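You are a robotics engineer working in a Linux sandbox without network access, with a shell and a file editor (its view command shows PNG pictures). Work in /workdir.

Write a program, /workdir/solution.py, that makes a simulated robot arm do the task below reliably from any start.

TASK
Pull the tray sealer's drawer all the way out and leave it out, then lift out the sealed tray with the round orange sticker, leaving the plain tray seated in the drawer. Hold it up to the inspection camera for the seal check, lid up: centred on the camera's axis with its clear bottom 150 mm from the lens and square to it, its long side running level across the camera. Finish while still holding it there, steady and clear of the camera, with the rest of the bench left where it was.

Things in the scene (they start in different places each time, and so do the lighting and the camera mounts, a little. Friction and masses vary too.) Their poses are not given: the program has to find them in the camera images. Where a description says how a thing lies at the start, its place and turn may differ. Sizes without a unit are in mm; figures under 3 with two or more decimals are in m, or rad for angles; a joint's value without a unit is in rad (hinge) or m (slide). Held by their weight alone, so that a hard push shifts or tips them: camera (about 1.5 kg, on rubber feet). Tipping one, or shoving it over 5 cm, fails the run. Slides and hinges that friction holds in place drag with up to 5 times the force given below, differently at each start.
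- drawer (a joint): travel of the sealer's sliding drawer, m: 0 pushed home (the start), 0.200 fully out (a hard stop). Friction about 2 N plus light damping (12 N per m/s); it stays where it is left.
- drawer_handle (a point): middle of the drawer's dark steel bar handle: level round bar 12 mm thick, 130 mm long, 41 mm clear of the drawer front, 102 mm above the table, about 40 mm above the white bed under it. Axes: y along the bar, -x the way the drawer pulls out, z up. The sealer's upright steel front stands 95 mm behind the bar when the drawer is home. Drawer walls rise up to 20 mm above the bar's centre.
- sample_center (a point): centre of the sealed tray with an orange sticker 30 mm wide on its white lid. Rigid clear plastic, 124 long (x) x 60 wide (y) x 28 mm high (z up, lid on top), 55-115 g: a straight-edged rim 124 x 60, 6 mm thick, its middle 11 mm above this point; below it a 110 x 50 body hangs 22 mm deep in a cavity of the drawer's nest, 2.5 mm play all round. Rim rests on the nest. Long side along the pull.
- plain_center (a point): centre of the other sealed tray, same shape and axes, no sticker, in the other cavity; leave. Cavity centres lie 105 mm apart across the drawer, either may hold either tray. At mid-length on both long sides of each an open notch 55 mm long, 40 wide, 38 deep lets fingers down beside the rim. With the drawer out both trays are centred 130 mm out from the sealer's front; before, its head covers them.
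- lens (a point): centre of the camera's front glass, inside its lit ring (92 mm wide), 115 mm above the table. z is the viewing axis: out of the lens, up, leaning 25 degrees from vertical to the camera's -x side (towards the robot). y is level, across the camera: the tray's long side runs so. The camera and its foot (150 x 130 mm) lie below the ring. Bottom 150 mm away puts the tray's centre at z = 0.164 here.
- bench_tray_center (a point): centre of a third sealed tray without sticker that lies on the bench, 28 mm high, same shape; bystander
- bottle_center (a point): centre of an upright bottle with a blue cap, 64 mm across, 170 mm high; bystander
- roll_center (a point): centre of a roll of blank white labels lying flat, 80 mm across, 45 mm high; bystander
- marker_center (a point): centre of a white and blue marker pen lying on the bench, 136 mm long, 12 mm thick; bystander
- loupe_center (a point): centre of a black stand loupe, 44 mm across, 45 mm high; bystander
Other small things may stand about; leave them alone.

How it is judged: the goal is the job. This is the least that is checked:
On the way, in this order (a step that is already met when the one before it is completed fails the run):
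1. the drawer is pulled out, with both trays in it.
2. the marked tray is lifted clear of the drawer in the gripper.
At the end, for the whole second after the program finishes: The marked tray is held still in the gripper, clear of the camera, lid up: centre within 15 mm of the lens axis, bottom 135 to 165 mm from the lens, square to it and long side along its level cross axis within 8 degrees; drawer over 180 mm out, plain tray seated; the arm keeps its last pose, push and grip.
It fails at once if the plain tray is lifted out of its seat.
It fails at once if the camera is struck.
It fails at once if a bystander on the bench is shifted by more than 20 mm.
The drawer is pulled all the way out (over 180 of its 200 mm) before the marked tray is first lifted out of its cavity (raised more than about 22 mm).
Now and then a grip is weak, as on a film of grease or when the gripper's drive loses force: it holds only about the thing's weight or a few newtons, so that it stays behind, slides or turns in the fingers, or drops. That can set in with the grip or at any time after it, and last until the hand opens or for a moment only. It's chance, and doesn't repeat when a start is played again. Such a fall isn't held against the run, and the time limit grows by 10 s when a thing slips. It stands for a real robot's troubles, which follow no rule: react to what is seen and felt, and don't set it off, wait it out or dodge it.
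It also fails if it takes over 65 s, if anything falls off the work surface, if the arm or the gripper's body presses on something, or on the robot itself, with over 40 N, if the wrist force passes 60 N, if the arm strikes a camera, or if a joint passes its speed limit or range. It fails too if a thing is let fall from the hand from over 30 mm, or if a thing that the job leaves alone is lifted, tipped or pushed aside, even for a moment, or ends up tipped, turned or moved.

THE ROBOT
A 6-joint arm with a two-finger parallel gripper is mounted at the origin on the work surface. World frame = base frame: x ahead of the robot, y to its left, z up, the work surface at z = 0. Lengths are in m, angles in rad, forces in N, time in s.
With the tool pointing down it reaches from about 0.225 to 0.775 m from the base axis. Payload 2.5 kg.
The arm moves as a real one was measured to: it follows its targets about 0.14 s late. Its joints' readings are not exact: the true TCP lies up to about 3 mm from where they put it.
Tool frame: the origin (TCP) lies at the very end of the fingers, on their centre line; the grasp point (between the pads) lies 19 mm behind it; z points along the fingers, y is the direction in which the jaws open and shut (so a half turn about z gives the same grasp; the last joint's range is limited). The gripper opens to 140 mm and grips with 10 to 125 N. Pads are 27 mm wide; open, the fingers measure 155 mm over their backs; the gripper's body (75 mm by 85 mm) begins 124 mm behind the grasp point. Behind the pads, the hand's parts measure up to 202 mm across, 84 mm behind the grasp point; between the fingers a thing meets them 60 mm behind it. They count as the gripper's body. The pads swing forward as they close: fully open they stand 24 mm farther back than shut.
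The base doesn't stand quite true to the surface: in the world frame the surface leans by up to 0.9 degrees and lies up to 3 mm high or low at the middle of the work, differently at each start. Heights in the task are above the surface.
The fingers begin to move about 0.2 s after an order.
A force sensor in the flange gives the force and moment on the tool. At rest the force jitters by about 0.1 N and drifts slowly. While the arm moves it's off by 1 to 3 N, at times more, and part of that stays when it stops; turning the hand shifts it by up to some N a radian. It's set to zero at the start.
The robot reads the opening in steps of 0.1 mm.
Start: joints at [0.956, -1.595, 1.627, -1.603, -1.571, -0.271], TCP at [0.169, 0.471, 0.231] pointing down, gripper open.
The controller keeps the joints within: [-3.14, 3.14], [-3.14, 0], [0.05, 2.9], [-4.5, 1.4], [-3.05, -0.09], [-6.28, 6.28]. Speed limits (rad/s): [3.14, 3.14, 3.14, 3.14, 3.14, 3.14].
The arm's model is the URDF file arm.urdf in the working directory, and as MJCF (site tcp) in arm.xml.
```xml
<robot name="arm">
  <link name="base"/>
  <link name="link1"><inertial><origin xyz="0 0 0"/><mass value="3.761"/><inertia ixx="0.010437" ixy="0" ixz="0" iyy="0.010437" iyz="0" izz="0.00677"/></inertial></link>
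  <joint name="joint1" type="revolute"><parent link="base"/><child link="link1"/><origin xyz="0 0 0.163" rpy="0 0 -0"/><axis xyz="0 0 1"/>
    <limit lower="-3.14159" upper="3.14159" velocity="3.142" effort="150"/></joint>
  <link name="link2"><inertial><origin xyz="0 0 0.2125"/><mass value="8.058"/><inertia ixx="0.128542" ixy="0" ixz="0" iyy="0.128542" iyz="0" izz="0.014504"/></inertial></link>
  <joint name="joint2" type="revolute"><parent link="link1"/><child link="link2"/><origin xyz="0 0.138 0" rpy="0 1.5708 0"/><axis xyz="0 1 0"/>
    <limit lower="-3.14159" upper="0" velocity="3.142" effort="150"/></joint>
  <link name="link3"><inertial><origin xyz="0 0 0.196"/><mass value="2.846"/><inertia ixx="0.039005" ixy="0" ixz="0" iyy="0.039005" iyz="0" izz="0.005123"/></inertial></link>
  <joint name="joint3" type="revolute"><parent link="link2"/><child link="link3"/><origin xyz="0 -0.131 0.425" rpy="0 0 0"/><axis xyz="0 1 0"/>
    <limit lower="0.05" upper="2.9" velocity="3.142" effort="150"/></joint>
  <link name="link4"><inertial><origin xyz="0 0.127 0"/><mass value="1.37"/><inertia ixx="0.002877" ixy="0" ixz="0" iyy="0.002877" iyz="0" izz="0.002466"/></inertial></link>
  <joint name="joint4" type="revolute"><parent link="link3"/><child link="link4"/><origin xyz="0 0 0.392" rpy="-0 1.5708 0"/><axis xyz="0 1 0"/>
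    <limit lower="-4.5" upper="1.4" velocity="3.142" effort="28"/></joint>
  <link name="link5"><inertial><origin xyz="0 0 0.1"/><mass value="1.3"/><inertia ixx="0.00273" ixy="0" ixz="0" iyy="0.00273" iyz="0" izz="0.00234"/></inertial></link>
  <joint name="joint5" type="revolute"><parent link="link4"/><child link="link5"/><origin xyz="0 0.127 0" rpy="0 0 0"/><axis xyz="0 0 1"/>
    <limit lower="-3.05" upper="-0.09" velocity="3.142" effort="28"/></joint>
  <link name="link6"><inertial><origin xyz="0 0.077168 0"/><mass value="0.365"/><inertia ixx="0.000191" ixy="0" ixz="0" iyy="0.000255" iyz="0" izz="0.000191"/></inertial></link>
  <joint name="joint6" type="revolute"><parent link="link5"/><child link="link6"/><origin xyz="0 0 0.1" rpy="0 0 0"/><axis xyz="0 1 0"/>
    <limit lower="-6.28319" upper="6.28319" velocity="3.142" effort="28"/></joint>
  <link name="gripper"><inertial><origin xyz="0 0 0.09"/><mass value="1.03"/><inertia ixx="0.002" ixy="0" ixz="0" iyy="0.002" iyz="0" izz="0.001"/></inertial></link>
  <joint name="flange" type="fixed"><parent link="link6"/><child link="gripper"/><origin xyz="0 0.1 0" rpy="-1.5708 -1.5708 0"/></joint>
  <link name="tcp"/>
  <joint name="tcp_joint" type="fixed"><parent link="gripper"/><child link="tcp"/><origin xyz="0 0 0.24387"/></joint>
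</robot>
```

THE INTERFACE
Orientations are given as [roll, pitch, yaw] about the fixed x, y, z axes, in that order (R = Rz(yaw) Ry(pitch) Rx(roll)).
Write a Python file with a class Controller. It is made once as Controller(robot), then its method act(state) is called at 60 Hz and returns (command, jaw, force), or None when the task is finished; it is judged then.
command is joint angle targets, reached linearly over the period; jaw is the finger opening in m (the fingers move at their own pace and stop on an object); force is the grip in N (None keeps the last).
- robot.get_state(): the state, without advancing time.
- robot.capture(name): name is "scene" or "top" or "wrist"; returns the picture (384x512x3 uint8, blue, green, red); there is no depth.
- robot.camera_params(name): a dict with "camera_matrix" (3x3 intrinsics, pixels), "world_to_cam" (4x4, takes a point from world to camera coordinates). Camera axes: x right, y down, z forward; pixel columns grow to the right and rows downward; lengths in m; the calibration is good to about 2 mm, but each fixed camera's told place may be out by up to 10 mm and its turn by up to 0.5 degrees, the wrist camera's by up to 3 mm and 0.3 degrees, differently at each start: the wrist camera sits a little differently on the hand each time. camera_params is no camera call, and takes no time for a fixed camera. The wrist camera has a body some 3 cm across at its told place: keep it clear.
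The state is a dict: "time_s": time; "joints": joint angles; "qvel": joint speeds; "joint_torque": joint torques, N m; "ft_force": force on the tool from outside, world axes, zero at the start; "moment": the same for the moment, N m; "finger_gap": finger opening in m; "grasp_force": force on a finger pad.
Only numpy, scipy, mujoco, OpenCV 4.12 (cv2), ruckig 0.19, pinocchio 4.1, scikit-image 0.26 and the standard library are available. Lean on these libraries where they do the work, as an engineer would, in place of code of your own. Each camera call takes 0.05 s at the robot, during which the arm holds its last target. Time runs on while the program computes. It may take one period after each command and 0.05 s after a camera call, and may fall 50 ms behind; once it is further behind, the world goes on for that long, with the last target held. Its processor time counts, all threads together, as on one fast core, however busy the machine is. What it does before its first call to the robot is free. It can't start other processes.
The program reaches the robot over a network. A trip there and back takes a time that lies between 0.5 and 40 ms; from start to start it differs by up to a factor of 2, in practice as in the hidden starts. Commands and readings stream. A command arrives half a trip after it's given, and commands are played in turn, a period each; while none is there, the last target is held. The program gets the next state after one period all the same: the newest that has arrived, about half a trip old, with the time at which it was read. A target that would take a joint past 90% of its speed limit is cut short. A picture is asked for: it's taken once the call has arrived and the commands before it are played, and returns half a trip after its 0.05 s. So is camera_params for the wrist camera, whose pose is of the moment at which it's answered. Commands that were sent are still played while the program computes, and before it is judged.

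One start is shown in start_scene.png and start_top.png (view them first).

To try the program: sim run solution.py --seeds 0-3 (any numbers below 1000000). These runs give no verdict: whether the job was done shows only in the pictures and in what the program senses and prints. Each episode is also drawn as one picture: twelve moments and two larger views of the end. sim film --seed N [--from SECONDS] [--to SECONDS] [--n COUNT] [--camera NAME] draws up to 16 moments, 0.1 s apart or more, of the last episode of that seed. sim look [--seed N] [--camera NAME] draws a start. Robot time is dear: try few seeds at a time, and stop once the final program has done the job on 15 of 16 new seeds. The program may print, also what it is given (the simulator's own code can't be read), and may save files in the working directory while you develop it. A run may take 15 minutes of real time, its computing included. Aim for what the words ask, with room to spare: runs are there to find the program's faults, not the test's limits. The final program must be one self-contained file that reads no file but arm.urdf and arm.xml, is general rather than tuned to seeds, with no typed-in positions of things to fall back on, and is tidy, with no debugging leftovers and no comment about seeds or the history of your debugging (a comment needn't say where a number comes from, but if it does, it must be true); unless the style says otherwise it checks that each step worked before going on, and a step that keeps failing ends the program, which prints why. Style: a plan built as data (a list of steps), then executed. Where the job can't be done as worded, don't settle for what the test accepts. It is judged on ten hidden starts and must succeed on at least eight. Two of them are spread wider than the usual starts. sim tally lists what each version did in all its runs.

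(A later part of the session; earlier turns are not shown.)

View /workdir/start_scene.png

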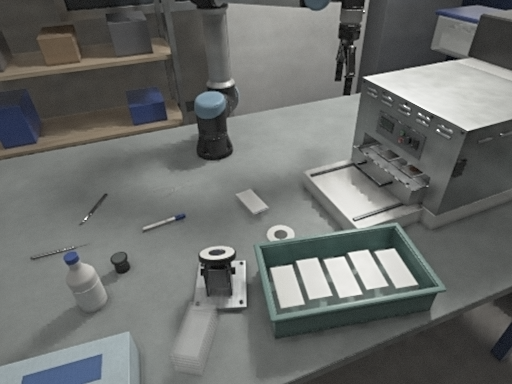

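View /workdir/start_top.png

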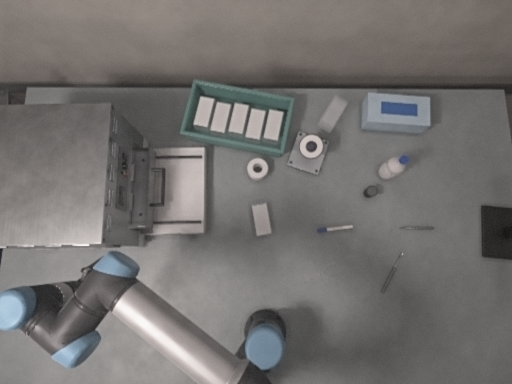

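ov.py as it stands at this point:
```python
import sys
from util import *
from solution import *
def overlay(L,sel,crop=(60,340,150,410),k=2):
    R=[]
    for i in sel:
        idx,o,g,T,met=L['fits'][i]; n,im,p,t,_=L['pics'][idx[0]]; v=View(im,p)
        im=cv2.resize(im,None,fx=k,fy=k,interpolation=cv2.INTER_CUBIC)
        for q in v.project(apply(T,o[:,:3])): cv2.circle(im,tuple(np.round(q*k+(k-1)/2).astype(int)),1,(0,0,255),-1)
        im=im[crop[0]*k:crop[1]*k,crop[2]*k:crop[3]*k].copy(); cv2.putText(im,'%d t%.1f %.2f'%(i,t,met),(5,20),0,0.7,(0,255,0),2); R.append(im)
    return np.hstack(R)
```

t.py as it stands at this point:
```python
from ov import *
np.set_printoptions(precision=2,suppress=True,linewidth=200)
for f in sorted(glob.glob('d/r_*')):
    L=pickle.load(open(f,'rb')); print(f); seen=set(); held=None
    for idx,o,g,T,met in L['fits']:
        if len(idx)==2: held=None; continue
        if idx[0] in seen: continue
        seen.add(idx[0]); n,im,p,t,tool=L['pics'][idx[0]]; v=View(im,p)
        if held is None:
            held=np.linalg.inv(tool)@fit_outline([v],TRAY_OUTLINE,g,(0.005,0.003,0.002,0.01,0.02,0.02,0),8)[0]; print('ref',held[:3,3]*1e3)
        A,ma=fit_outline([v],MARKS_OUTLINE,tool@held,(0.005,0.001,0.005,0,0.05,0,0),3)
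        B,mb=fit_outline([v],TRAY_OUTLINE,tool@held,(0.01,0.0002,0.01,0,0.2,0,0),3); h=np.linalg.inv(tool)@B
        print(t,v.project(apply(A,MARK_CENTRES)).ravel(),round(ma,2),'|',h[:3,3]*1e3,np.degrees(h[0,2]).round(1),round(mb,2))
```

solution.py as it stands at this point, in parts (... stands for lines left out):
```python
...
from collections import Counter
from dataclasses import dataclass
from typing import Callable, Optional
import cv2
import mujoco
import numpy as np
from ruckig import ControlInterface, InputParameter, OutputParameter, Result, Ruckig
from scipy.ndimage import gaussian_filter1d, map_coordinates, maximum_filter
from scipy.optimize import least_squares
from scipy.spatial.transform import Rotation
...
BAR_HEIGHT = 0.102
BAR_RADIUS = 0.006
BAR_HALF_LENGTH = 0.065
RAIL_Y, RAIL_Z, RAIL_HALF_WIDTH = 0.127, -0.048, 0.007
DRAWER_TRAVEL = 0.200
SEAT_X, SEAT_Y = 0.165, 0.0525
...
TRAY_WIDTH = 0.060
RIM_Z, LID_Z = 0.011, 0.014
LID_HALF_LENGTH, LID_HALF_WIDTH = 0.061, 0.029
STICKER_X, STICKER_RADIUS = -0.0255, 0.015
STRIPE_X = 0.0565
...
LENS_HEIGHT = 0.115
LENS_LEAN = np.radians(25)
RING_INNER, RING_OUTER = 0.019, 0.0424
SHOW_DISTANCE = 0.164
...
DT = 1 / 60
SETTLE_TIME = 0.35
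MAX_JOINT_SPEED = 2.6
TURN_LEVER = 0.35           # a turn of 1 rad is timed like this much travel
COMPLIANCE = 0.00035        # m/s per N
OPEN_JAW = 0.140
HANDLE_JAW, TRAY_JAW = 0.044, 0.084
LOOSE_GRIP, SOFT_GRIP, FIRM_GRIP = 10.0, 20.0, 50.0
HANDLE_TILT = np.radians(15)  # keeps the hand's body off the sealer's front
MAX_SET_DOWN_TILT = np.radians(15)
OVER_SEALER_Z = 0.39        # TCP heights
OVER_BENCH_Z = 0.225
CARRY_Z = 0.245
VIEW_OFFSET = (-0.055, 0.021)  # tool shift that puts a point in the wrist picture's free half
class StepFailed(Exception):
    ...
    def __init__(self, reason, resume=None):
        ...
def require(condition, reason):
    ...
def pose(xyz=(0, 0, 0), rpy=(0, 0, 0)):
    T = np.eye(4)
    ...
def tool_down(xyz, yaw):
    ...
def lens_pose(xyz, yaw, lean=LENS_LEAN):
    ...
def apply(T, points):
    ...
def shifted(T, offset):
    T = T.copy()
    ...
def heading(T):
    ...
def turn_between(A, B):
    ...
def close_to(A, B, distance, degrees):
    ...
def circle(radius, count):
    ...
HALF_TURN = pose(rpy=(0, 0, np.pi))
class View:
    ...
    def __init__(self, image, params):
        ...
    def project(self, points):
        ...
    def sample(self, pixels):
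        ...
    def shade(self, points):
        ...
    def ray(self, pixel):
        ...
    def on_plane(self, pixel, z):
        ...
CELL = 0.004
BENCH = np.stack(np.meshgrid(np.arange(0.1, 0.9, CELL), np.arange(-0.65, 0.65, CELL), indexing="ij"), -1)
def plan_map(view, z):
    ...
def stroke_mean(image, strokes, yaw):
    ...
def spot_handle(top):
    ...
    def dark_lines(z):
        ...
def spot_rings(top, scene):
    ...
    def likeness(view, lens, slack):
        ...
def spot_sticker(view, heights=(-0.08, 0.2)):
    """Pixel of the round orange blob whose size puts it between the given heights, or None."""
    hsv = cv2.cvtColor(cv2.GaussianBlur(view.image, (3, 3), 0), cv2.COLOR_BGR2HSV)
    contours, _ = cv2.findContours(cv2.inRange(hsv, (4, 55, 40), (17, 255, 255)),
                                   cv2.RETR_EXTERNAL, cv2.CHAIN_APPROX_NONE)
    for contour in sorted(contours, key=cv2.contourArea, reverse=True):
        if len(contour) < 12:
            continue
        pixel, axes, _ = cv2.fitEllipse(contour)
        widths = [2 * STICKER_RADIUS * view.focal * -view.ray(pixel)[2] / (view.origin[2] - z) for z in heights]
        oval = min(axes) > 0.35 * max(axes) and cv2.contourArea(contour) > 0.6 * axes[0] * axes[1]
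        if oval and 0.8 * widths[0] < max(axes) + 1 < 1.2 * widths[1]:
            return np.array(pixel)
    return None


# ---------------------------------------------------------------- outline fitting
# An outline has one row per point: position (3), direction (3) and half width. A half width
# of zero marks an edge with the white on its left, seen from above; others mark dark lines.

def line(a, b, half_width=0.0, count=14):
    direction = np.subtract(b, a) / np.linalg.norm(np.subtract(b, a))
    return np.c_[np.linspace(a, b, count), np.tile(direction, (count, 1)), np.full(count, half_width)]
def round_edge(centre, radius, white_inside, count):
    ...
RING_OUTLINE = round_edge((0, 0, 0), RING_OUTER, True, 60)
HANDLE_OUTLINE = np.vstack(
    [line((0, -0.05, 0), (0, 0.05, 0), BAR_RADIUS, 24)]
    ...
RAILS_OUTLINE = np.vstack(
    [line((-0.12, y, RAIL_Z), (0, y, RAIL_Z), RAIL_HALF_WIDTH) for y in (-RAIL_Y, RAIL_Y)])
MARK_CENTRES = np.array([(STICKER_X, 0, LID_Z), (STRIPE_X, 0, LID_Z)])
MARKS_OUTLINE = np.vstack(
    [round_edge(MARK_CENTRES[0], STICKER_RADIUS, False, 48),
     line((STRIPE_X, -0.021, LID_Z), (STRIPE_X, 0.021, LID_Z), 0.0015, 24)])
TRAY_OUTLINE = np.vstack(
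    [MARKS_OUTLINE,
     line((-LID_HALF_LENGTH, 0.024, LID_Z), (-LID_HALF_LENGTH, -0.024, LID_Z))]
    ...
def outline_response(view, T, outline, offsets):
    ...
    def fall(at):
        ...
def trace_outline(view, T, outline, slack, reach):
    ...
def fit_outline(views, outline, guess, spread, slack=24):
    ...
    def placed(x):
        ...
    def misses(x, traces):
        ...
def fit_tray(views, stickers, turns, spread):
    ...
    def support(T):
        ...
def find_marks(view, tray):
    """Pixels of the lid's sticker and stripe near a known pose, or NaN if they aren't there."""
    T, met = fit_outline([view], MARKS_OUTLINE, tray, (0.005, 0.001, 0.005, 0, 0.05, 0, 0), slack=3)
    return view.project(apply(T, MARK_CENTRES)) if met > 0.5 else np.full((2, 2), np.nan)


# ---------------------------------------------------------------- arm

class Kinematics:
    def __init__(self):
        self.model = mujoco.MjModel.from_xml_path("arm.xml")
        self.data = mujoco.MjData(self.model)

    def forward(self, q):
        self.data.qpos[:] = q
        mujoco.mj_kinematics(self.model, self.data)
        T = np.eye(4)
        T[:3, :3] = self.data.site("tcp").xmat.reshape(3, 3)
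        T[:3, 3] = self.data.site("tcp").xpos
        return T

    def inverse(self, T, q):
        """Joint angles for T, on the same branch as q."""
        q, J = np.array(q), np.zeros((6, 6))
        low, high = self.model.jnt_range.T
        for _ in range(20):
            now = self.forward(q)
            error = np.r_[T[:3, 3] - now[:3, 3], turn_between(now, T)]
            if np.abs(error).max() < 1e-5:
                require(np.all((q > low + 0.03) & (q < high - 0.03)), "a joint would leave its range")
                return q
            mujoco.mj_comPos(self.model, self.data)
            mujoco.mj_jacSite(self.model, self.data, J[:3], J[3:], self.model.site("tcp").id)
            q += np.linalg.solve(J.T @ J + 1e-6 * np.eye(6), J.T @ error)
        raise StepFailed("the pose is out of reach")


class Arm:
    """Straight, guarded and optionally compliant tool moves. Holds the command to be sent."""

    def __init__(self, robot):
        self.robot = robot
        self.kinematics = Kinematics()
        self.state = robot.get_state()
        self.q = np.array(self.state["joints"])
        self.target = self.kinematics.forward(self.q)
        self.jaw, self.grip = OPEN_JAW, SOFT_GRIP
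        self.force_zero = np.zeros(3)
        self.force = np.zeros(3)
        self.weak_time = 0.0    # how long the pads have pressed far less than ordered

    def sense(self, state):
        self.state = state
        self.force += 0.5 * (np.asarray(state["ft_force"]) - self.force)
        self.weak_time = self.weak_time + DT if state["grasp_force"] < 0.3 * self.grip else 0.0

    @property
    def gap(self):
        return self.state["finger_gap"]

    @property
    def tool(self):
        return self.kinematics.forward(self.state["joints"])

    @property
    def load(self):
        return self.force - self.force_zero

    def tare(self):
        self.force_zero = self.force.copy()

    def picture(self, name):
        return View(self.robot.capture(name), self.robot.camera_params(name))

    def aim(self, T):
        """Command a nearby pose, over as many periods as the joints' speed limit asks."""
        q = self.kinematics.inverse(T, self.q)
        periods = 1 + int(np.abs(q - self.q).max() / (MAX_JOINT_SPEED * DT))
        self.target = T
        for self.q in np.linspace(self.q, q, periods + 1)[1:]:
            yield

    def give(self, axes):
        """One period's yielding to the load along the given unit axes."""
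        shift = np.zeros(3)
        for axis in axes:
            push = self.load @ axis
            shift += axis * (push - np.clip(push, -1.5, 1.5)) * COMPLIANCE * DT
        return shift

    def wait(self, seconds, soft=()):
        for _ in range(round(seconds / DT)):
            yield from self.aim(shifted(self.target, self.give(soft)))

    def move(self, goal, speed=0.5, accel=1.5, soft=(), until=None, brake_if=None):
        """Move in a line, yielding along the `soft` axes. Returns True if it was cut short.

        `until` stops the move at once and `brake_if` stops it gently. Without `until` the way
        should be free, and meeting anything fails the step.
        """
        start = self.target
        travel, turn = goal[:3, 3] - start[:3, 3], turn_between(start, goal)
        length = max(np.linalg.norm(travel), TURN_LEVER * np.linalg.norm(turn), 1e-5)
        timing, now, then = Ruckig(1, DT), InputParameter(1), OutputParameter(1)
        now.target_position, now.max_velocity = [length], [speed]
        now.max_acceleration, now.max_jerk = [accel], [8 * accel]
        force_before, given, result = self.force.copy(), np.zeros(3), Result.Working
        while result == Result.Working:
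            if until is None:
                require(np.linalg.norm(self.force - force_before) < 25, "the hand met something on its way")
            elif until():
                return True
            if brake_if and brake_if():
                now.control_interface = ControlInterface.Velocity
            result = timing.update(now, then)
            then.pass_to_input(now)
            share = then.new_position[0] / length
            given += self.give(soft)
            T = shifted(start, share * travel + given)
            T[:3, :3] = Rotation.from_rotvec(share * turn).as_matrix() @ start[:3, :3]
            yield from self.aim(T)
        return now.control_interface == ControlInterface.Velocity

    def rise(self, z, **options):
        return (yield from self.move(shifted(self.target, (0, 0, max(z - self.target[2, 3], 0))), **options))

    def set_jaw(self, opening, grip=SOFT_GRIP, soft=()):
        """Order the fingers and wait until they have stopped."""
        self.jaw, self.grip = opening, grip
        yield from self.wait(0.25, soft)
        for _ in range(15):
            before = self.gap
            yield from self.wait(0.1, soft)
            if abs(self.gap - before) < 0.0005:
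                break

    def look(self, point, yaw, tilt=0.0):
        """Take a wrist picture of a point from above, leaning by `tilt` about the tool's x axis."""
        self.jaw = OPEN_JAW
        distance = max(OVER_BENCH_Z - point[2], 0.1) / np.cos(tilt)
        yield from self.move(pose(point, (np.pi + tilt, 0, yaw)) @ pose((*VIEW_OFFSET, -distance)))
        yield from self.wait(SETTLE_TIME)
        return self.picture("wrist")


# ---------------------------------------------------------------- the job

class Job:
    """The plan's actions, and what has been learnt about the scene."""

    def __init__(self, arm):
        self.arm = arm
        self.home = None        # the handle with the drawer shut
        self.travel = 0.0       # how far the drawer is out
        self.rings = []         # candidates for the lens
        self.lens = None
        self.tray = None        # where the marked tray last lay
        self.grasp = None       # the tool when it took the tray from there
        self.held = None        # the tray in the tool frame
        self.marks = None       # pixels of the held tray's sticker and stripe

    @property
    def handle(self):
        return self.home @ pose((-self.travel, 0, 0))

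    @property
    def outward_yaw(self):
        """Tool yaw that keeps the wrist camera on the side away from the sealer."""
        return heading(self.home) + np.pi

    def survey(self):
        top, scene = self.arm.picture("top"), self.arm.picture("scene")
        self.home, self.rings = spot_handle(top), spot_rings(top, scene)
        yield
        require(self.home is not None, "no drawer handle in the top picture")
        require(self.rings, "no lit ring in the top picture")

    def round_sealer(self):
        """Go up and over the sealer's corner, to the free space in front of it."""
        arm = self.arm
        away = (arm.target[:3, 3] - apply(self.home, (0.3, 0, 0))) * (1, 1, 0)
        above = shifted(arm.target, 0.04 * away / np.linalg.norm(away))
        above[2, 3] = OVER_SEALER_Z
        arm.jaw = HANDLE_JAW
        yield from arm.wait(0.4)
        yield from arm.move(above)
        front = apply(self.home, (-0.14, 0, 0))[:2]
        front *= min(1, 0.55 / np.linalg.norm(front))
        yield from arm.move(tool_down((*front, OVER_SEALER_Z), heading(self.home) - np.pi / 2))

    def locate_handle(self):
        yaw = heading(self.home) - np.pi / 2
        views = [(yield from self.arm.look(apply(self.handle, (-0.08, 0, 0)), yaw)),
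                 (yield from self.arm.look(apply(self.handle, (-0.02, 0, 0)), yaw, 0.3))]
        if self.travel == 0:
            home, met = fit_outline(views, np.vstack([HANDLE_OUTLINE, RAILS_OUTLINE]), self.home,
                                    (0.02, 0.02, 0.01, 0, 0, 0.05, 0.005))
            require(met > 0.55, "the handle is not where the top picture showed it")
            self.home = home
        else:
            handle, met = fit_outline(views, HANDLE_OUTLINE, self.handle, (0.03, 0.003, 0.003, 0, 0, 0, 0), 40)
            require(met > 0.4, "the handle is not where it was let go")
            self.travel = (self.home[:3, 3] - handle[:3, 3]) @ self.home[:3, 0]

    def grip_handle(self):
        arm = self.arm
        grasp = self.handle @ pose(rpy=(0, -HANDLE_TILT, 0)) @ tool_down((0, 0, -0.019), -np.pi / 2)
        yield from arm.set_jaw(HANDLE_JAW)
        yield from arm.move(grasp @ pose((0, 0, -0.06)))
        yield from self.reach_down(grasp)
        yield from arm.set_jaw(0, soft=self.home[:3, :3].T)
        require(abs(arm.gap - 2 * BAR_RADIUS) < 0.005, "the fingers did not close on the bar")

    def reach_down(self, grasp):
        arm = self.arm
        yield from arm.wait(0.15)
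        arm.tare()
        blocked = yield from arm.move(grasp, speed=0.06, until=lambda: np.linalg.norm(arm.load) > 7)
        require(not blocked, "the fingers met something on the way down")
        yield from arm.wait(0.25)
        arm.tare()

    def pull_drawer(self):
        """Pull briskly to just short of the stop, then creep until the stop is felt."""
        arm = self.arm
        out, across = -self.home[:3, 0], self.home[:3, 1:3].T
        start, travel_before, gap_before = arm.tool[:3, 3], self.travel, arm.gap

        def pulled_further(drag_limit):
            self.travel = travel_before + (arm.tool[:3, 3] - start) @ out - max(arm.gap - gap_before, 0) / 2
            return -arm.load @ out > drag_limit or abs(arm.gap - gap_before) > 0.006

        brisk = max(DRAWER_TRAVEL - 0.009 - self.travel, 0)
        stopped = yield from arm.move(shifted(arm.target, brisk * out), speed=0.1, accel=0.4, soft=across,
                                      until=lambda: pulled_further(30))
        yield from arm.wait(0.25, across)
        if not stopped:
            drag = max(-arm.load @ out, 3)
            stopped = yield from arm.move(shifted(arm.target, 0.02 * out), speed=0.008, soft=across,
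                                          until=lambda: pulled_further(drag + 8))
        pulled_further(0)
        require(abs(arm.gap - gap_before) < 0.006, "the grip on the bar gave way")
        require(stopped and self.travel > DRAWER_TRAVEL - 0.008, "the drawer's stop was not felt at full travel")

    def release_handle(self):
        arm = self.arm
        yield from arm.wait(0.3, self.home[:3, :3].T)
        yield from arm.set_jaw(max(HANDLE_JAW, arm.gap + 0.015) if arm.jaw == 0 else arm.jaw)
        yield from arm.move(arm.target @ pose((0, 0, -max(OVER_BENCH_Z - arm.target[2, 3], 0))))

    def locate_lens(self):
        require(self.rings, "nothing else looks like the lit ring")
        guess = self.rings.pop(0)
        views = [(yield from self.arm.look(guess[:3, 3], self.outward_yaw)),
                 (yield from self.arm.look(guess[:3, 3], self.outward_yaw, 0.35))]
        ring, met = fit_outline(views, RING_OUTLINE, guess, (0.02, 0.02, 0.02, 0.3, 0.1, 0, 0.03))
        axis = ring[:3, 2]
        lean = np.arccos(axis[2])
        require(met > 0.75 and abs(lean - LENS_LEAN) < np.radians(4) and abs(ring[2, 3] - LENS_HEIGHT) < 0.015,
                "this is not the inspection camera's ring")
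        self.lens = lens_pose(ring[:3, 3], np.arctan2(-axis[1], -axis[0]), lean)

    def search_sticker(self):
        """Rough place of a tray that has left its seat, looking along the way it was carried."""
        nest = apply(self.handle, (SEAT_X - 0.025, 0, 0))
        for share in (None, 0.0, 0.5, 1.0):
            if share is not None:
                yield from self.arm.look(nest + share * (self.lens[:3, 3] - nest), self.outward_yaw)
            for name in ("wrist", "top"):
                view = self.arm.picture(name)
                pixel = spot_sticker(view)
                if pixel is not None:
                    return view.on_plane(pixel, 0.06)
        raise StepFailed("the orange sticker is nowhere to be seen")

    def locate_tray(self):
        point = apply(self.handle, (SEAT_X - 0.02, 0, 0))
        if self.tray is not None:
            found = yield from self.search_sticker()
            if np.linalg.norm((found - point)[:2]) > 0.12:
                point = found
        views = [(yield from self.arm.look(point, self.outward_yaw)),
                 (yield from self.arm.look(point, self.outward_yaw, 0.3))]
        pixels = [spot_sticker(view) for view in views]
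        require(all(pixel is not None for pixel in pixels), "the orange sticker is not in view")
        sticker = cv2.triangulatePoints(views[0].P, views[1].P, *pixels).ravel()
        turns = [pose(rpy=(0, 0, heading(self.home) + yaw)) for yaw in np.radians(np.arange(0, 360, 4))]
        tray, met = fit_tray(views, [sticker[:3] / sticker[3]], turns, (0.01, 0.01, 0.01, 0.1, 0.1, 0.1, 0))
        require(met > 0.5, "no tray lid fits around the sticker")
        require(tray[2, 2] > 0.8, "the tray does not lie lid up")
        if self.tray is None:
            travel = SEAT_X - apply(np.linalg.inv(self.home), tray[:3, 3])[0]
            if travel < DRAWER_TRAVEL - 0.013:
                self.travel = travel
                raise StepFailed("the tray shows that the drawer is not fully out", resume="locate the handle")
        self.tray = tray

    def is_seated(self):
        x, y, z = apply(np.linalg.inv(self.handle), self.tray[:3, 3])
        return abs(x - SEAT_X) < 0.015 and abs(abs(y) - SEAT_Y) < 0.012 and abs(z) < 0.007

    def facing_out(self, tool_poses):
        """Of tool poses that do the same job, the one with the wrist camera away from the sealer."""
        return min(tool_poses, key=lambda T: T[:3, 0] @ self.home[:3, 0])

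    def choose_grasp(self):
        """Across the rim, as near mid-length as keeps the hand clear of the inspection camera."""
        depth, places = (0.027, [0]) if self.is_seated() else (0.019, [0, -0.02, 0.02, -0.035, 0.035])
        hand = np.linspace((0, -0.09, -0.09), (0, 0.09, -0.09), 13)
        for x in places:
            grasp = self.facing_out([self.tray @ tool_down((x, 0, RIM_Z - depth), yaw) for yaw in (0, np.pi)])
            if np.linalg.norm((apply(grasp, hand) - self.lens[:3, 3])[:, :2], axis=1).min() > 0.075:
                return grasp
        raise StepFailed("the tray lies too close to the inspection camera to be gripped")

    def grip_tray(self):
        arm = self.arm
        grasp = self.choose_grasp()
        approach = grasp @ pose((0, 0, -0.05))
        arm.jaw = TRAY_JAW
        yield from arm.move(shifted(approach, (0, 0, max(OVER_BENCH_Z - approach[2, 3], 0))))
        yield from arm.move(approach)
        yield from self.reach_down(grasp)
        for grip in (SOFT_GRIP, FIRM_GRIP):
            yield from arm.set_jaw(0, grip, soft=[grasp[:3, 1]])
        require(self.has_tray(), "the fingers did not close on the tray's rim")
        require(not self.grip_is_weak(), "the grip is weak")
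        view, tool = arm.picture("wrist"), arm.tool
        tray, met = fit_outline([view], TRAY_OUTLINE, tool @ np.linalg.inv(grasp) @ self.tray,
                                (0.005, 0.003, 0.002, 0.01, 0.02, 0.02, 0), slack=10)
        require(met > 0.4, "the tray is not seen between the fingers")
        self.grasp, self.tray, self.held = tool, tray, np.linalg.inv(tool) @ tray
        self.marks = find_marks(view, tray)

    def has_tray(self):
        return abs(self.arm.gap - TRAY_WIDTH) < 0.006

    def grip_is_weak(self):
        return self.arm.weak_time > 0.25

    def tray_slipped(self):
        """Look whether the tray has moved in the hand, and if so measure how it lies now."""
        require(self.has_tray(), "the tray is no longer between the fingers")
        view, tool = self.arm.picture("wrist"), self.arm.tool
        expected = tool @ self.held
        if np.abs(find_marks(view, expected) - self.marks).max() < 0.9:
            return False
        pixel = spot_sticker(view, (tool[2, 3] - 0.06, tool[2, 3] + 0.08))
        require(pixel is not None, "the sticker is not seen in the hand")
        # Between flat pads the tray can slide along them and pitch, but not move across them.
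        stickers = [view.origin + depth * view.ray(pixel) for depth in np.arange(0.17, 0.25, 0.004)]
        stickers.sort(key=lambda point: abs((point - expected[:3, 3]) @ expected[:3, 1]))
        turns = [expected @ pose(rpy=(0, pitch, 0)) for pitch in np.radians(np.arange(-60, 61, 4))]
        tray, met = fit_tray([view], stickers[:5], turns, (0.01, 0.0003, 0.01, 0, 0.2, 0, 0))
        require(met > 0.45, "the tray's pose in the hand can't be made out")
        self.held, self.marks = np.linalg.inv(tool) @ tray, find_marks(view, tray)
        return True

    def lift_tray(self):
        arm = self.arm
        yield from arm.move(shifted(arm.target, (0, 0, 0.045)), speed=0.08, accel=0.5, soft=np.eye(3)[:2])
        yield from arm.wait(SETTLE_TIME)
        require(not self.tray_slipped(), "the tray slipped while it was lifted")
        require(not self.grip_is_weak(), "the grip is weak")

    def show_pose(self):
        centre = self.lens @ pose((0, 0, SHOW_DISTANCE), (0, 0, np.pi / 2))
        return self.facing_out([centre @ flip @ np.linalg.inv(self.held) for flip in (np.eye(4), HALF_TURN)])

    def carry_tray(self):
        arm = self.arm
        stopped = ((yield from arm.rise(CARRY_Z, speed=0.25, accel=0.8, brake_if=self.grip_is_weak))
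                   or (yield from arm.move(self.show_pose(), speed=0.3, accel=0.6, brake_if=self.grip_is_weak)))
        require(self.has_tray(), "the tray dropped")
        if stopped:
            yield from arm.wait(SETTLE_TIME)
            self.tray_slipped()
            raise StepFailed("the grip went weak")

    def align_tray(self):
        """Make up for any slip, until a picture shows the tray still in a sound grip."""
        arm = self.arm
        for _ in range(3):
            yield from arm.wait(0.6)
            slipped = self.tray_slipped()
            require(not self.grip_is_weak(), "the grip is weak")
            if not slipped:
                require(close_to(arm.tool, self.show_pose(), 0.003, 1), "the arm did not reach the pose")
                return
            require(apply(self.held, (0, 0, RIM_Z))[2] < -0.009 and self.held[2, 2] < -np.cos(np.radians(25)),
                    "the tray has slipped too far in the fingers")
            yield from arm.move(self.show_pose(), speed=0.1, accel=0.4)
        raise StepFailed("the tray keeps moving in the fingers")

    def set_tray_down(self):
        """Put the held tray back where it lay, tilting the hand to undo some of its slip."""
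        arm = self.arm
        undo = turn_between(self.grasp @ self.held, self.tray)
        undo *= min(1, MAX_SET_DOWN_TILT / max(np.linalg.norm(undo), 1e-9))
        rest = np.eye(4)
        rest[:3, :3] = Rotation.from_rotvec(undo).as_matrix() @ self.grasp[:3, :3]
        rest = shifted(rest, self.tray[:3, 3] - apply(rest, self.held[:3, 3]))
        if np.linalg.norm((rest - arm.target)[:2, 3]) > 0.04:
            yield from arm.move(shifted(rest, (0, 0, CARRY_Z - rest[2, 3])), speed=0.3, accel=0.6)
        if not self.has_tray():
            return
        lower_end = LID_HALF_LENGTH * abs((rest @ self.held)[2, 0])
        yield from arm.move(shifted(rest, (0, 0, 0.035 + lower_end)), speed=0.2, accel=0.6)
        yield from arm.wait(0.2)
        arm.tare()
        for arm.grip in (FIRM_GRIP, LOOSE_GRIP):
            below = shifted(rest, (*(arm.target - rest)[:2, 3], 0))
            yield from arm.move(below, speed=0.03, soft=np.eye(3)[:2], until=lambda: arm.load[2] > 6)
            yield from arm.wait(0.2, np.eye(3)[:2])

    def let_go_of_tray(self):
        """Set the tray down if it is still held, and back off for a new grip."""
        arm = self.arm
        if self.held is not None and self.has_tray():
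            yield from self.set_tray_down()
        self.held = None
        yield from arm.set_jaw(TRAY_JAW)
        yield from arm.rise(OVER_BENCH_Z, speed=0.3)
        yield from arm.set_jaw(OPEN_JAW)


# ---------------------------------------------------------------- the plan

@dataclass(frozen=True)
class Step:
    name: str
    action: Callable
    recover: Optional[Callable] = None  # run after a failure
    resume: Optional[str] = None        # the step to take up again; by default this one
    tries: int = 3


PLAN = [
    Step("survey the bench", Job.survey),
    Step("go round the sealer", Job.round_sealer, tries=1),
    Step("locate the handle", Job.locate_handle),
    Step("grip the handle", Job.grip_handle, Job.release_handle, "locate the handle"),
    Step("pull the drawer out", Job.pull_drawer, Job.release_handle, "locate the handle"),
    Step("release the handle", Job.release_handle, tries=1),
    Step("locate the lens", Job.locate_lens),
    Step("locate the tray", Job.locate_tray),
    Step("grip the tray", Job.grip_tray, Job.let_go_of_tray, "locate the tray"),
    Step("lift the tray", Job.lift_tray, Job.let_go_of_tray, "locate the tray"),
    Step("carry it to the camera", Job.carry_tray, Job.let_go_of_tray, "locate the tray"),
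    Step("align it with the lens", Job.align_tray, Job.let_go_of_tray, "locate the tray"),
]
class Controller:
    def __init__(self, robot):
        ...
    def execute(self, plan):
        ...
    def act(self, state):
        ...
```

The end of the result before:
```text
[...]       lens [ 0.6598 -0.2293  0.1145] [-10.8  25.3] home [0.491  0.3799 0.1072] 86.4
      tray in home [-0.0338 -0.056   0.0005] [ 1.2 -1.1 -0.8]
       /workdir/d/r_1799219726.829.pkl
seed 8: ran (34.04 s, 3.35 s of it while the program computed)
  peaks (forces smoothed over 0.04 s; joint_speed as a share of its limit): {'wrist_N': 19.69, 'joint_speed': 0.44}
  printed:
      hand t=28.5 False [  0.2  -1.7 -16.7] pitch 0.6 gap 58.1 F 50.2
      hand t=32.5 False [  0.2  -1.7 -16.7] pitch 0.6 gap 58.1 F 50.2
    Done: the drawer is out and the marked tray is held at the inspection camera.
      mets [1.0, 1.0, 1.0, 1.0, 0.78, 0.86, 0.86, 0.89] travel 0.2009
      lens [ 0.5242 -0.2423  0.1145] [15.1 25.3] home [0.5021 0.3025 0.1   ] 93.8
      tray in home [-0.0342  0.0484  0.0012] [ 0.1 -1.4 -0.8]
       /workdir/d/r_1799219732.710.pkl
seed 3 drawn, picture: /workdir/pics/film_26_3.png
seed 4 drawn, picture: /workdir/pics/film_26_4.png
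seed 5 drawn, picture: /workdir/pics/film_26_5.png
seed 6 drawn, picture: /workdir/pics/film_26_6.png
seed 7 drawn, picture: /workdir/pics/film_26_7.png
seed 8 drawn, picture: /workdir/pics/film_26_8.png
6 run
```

```bash
cd /workdir; cat > chk.py <<'E'
from ov import *
def check(f):
    L=pickle.load(open(f,'rb')); out=[]
    lens=L['lens']; tool=L['pics'][-1][4]; tray=tool@L['held']
    foot=pose((*lens[:2,3],lens[2,3]-0.105),(0,0,heading(lens)))
    for (n,im,p,t,_),half in((L['pics'][-1],95),(L['pics'][-2],75)):
        v=View(im,p); k=190/half; c=v.project(apply(lens,(0,0,0.075))).round().astype(int)
        M=np.array([[k,0,190-k*c[0]],[0,k,190-k*c[1]]]); im=cv2.warpAffine(im,M,(380,380),flags=cv2.INTER_CUBIC)
        def d(P,col):
            for q in v.project(P): cv2.circle(im,tuple(np.round(M@[*q,1]).astype(int)),1,col,-1)
        d(apply(lens,circle(0.0424,30)),(0,0,255))
        d(apply(foot,[(0.014+a*0.062,b*0.053,0) for a in(-1,1) for b in(-1,1)]),(0,255,255))
        d(apply(tray,TRAY_OUTLINE[72::2,:3]),(0,255,0))
        out.append(im)
    return np.vstack(out)
fs=sorted(glob.glob('d/r_*'))[-int(sys.argv[1]):]
ims=[check(f) for f in fs]
ims+= [ims[0]*0]*(-len(ims)%6)
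cv2.imwrite('d/m.png',np.vstack([np.hstack(ims[i:i+6]) for i in range(0,len(ims),6)]))
E
python chk.py 6
```

View /workdir/d/m.png

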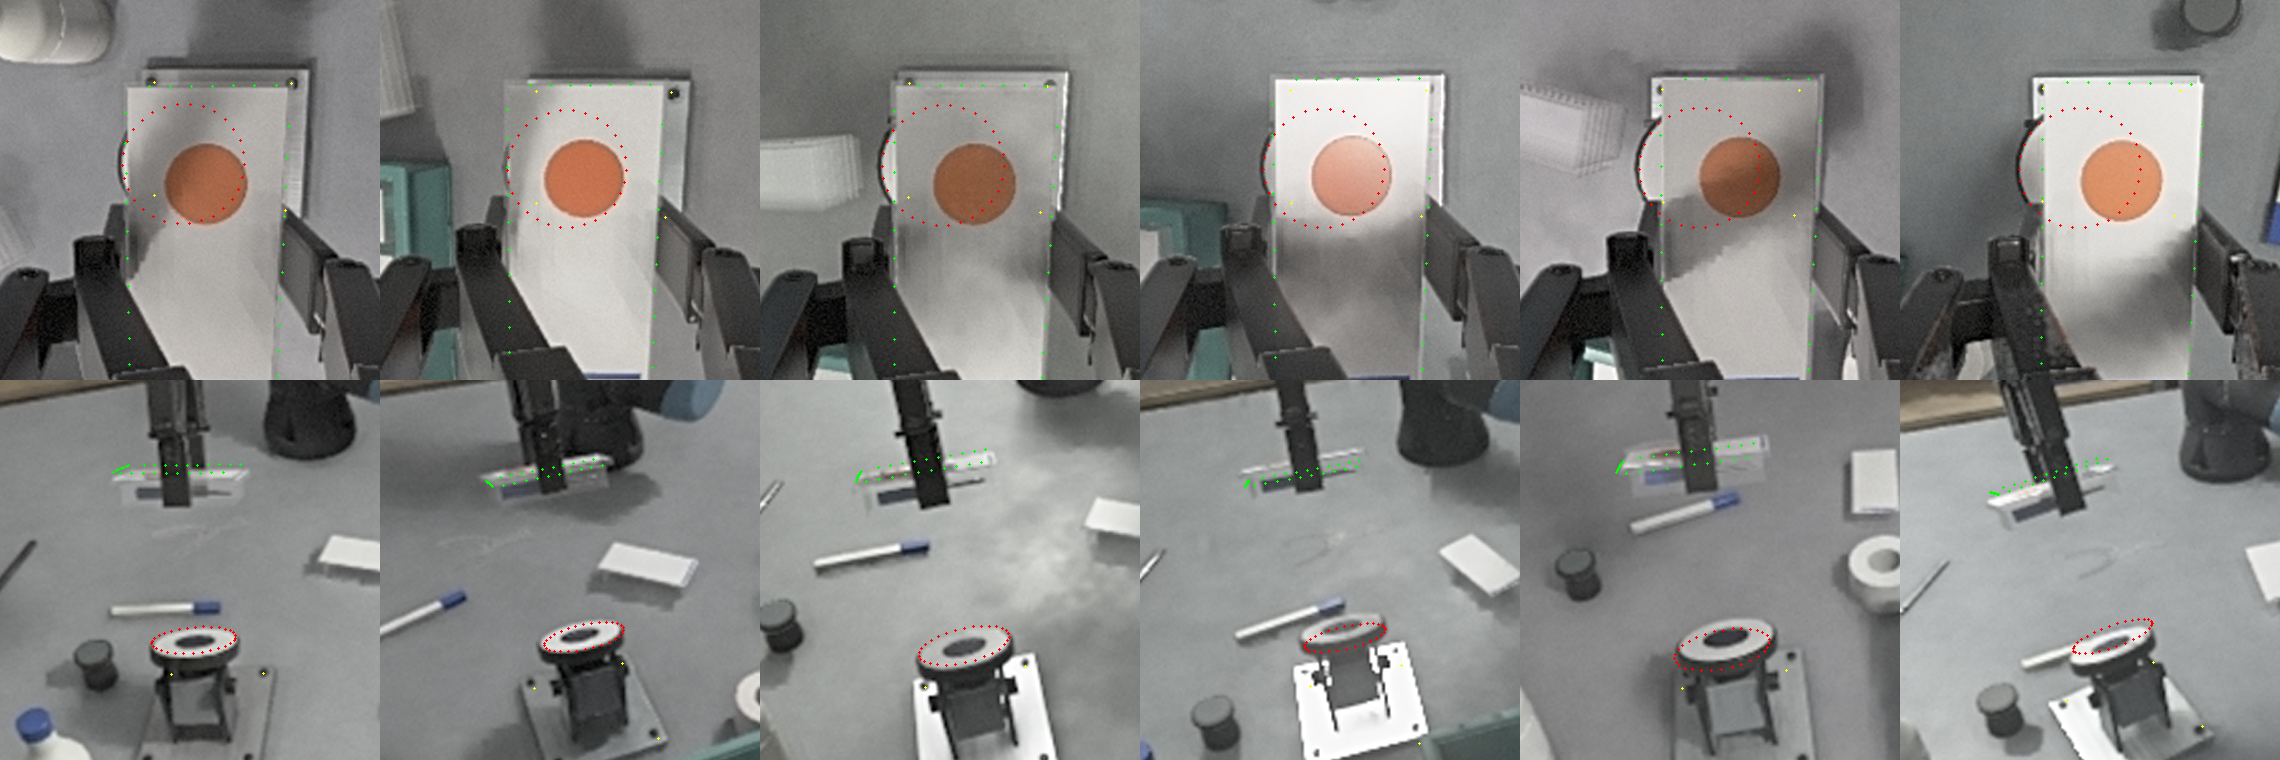

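```bash
cd /workdir; python - <<'E'
s=open('solution.py').read()
def rep(a,b):
    global s
    assert s.count(a)==1,a
    s=s.replace(a,b)
def between(a,b,new):
    global s
    i=s.index(a); j=s.index(b,i); s=s[:i]+new+s[j:]
between('    contours, _ = cv2.findContours','# ---------------------------------------------------------------- outline','''    hue, saturation, value = cv2.split(hsv)
    warm = ((hue < 18) | (hue > 177)) & (value > 35)
    for least in (35, 55, 80):  # glare pales the sticker, while warm light tints the lid
        mask = (warm & (saturation > least)).astype(np.uint8)
        for contour in cv2.findContours(mask, cv2.RETR_LIST, cv2.CHAIN_APPROX_NONE)[0]:
            if len(contour) < 12:
                continue
            pixel, axes, _ = cv2.fitEllipse(contour)
            if not (min(axes) > 0.35 * max(axes) and cv2.contourArea(contour) > 0.72 * axes[0] * axes[1]):
                continue
            core = cv2.getRectSubPix(hsv, (3, 3), pixel).mean(axis=(0, 1))
            low, high = (2 * STICKER_RADIUS * view.focal * -view.ray(pixel)[2] / (view.origin[2] - z)
                         for z in heights)
            if 4 < core[0] < 15 and core[1] > 55 and 0.8 * low < max(axes) + 1 < 1.2 * high + 2:
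                return np.array(pixel)
    return None


''')
rep('''        require(tray[2, 2] > 0.8, "the tray does not lie lid up")
''','''        require(tray[2, 2] > 0.8, "the tray does not lie lid up")
        if tray[2, 2] > np.cos(np.radians(6)):  # flat on its support, whose level is surer than the fit's
            tray = pose(tray[:3, 3], (0, 0, heading(tray)))
''')
rep('abs(z) < 0.007','abs(z) < 0.009')
open('solution.py','w').write(s)
E
cat > t.py <<'E'
from ov import *
import time
np.set_printoptions(precision=2,suppress=True,linewidth=200)
for f in sorted(glob.glob('d/r_*')):
    L=pickle.load(open(f,'rb')); o=''
    for n,im,p,t,tool in L['pics']:
        if n=='scene': continue
        v=View(im,p); px=spot_sticker(v,(-.08,.2) if tool[2,3]>0.2 and t<25 or n=='top' else (tool[2,3]-.06,tool[2,3]+.08))
        o+=' %s%d:%s'%(n[0],t,'-' if px is None else '%d,%d'%tuple(px))
    print(o)
print([spot_sticker(View(*pickle.load(open(f,'rb'))['top'])) for f in sorted(glob.glob('d/[pf]_*'))])
E
python t.py
mk(){ (cat solution.py hook.py; cat) > $1; }
mk f1.py <<'E'
S={}
def fault(c,ph,st,r):
    t=st['time_s']; S.setdefault(ph,t)
    if ph=='pull_drawer' and 1.0<t-S[ph] and 'rel' not in S: r=(r[0],0.05,r[2])
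    if ph=='release_handle': S['rel']=1
    if ph=='lift_tray' and t-S[ph]<0.9: r=(r[0],0.062,r[2])
    return r
E
mk f2.py <<'E'
S={}
def fault(c,ph,st,r):
    t=st['time_s']; S.setdefault(ph,t)
    if ph=='carry_tray' and 1.75<t-S[ph]<2.05: r=(r[0],0.062,r[2])
    return r
E
mk f3.py <<'E'
S={}
_s=Arm.sense
def sense(a,st):
    if S.get('weak'): st=dict(st,grasp_force=3.0)
    _s(a,st)
Arm.sense=sense
def fault(c,ph,st,r):
    t=st['time_s']; S.setdefault(ph,t)
    if ph=='carry_tray' and 1.8<t-S[ph]<2.0: S['weak']=1
    if r[1]>0.07: S['weak']=0
    return r
E
sim run f1.py --seeds 9;sim run f2.py --seeds 10-11; sim run f3.py --seeds 12
```

```text
 t0:- w6:- w7:- w18:- w19:- w21:297,142 w22:292,142 w26:284,188 w27:284,188 w31:284,188 w32:284,188 w33:284,188 w34:284,188 t34:- w34:284,188
 t0:- w6:- w7:- w18:- w19:- w21:295,141 w22:291,141 w26:284,189 w27:284,189 w31:284,187 w32:284,187 w33:284,188 w34:284,187 w41:265,162 w42:296,137 w43:290,137 w47:283,187 w48:283,187 w52:283,187 w52:283,187 w54:283,187 w54:283,187 t54:- w54:283,187
 t0:- w6:- w7:- w18:- w19:184,376 w21:207,138 w22:209,137 w26:280,188 w27:280,188 w31:280,188 w32:280,188 w33:280,187 w34:280,188 w42:261,167 w43:206,137 w44:208,137 w48:281,188 w49:280,188 w53:281,188 w54:281,188 w54:281,188 t54:- w54:281,188
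 t0:- w7:- w8:- w19:- w20:- w22:297,138 w23:293,138 w27:283,188 w28:283,188 w32:283,189 t32:- w32:283,189
 t0:- w5:- w6:- w17:- w18:- w20:301,137 w21:297,137 w25:284,188 w26:284,188 w30:283,187 w31:283,187 t31:- w31:283,187
 t0:- w7:- w8:- w19:- w20:- w22:298,138 w23:293,138 w27:285,189 w28:285,189 w32:285,189 t32:- w32:285,189
 t0:- w7:- w8:- w19:- w20:- w22:297,139 w23:294,139 w27:283,187 w28:283,187 w32:283,188 t32:- w32:283,188
 t0:- w7:- w8:- w19:- w20:- w22:208,139 w23:210,139 w27:282,187 w28:282,187 w32:282,187 t32:- w32:282,187
 t0:- w7:- w8:- w19:- w20:- w22:296,139 w23:291,139 w27:282,188 w28:282,188 w32:282,188 t32:- w32:282,188
[array([192.64, 207.81]), array([184.19, 181.97]), None, None, None, None, None, None, None, None, None, None, None, None]
seed 9: ran (60.7 s, 2.72 s of it while the program computed)
  peaks (forces smoothed over 0.04 s; joint_speed as a share of its limit): {'wrist_N': 19.83, 'joint_speed': 0.45}
  printed:
    12.2 s: 'pull the drawer out' failed: the grip on the bar gave way
    34.8 s: 'lift the tray' failed: the tray is no longer between the fingers
      hand t=43.8 True [ -0.5   2.5 -14.6] pitch 1.7 gap 57.8 F 55.3
    43.8 s: 'lift the tray' failed: the tray slipped while it was lifted
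      hand t=55.1 False [ -0.3   2.1 -16.5] pitch -0.4 gap 58.1 F 50.5
      hand t=59.1 False [ -0.3   2.1 -16.5] pitch -0.4 gap 58.1 F 50.5
    Done: the drawer is out and the marked tray is held at the inspection camera.
      mets [1.0, 1.0, 1.0, 0.99, 0.99, 0.75, 0.85, 0.96, 0.97, 0.81, 0.85, 0.85, 0.71, 0.71, 0.85, 0.97, 0.97, 0.76, 0.85, 0.85, 0.83] travel 0.2002
      lens [ 0.6388 -0.1982  0.1134] [12.9 24.6] home [0.5267 0.3621 0.0972] 88.3
      tray in home [-0.0348  0.0568  0.0022] [-0.3  1.9  0.8]
       /workdir/d/r_1799219949.126.pkl
seed 9 drawn, picture: /workdir/pics/film_27_9.png
1 run
seed 10: ran (49.47 s, 2.34 s of it while the program computed)
  peaks (forces smoothed over 0.04 s; joint_speed as a share of its limit): {'wrist_N': 21.83, 'joint_speed': 0.45}
  printed:
      hand t=27.5 False [  0.   -2.2 -14.6] pitch 0.4 gap 58.1 F 50.2
    30.3 s: 'carry it to the camera' failed: the tray dropped
    36.7 s: 'locate the tray' failed: the orange sticker is nowhere to be seen
    42.1 s: 'locate the tray' failed: the orange sticker is nowhere to be seen
    47.5 s: 'locate the tray' failed: the orange sticker is nowhere to be seen
    Giving up: 'locate the tray' failed 3 time(s): the orange sticker is nowhere to be seen
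      mets [0.91, 1.0, 1.0, 1.0, 0.78, 0.88, 0.88] travel 0.2012
      lens [ 0.5061 -0.2912  0.1144] [-10.8  25.6] home [0.4859 0.3725 0.1074] 85.1
      tray in home [-0.0342 -0.0594 -0.0051] [ 0.4 -0.2 -0.6]
       /workdir/d/r_1799220101.475.pkl
seed 11: ran (58.98 s, 2.58 s of it while the program computed)
  peaks (forces smoothed over 0.04 s; joint_speed as a share of its limit): {'wrist_N': 18.63, 'joint_speed': 0.44}
  printed:
      hand t=27.1 True [ -0.6   1.6 -13.6] pitch 2.7 gap 57.8 F 55.4
    27.1 s: 'lift the tray' failed: the tray slipped while it was lifted
      hand t=38.4 False [ -0.1   1.5 -15.4] pitch 0.2 gap 58.1 F 50.1
    41.3 s: 'carry it to the camera' failed: the tray dropped
    47.3 s: 'locate the tray' failed: the orange sticker is nowhere to be seen
    52.3 s: 'locate the tray' failed: the orange sticker is nowhere to be seen
    57.3 s: 'locate the tray' failed: the orange sticker is nowhere to be seen
    Giving up: 'locate the tray' failed 3 time(s): the orange sticker is nowhere to be seen
      mets [0.98, 1.0, 0.95, 0.95, 0.75, 0.88, 0.86, 0.75, 0.76, 0.86, 0.95, 0.95, 0.79, 0.88, 0.86] travel 0.1993
      lens [ 0.5237 -0.2282  0.1132] [-16.8  25.9] home [0.4936 0.3188 0.0974] 86.8
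      tray in home [-0.0293  0.0527 -0.0017] [ 0.2 -0.1  0.2]
       /workdir/d/r_1799220144.330.pkl
seed 10 drawn, picture: /workdir/pics/film_29_10.png
seed 11 drawn, picture: /workdir/pics/film_29_11.png
2 run
seed 12: ran (49.47 s, 2.52 s of it while the program computed)
  peaks (forces smoothed over 0.04 s; joint_speed as a share of its limit): {'wrist_N': 17.71, 'joint_speed': 0.45}
  printed:
      hand t=27.4 False [  0.   -1.7 -17.1] pitch 0.2 gap 58.1 F 50.2
      hand t=30.4 False [  0.   -1.7 -17.1] pitch 0.2 gap 58.1 F 3.0
    30.4 s: 'carry it to the camera' failed: the grip went weak
      hand t=44.1 False [  0.1  -1.7 -17.3] pitch 0.2 gap 58.1 F 50.2
      hand t=47.9 False [  0.1  -1.7 -17.3] pitch 0.2 gap 58.1 F 50.2
    Done: the drawer is out and the marked tray is held at the inspection camera.
      mets [0.99, 1.0, 0.99, 1.0, 0.86, 0.83, 0.83, 0.86, 1.0, 1.0, 0.86, 0.86, 0.83, 0.86] travel 0.2007
      lens [ 0.65   -0.145   0.1195] [ 5.7 26.2] home [0.472  0.3551 0.0989] 85.8
      tray in home [-0.0353 -0.0552  0.0049] [-0.3 -6.2 -0.4]
       /workdir/d/r_1799220294.387.pkl
seed 12 drawn, picture: /workdir/pics/film_30_12.png
1 run
```

```bash
cd /workdir; python -c "
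from ov import *
R=[]
for f in ['d/r_1799220101.475.pkl','d/r_1799220144.330.pkl']:
    L=pickle.load(open(f,'rb'));P=L['pics']
    R.append(np.hstack([P[i][1] for i in(-7,-5,-4,-2)]))
cv2.imwrite('d/m.png',np.vstack(R))"; sim film --seed 10 --from 28.8 --to 30.3 --n 16
```

View /workdir/d/m.png

```text
picture: /workdir/pics/part_0_10.png
```

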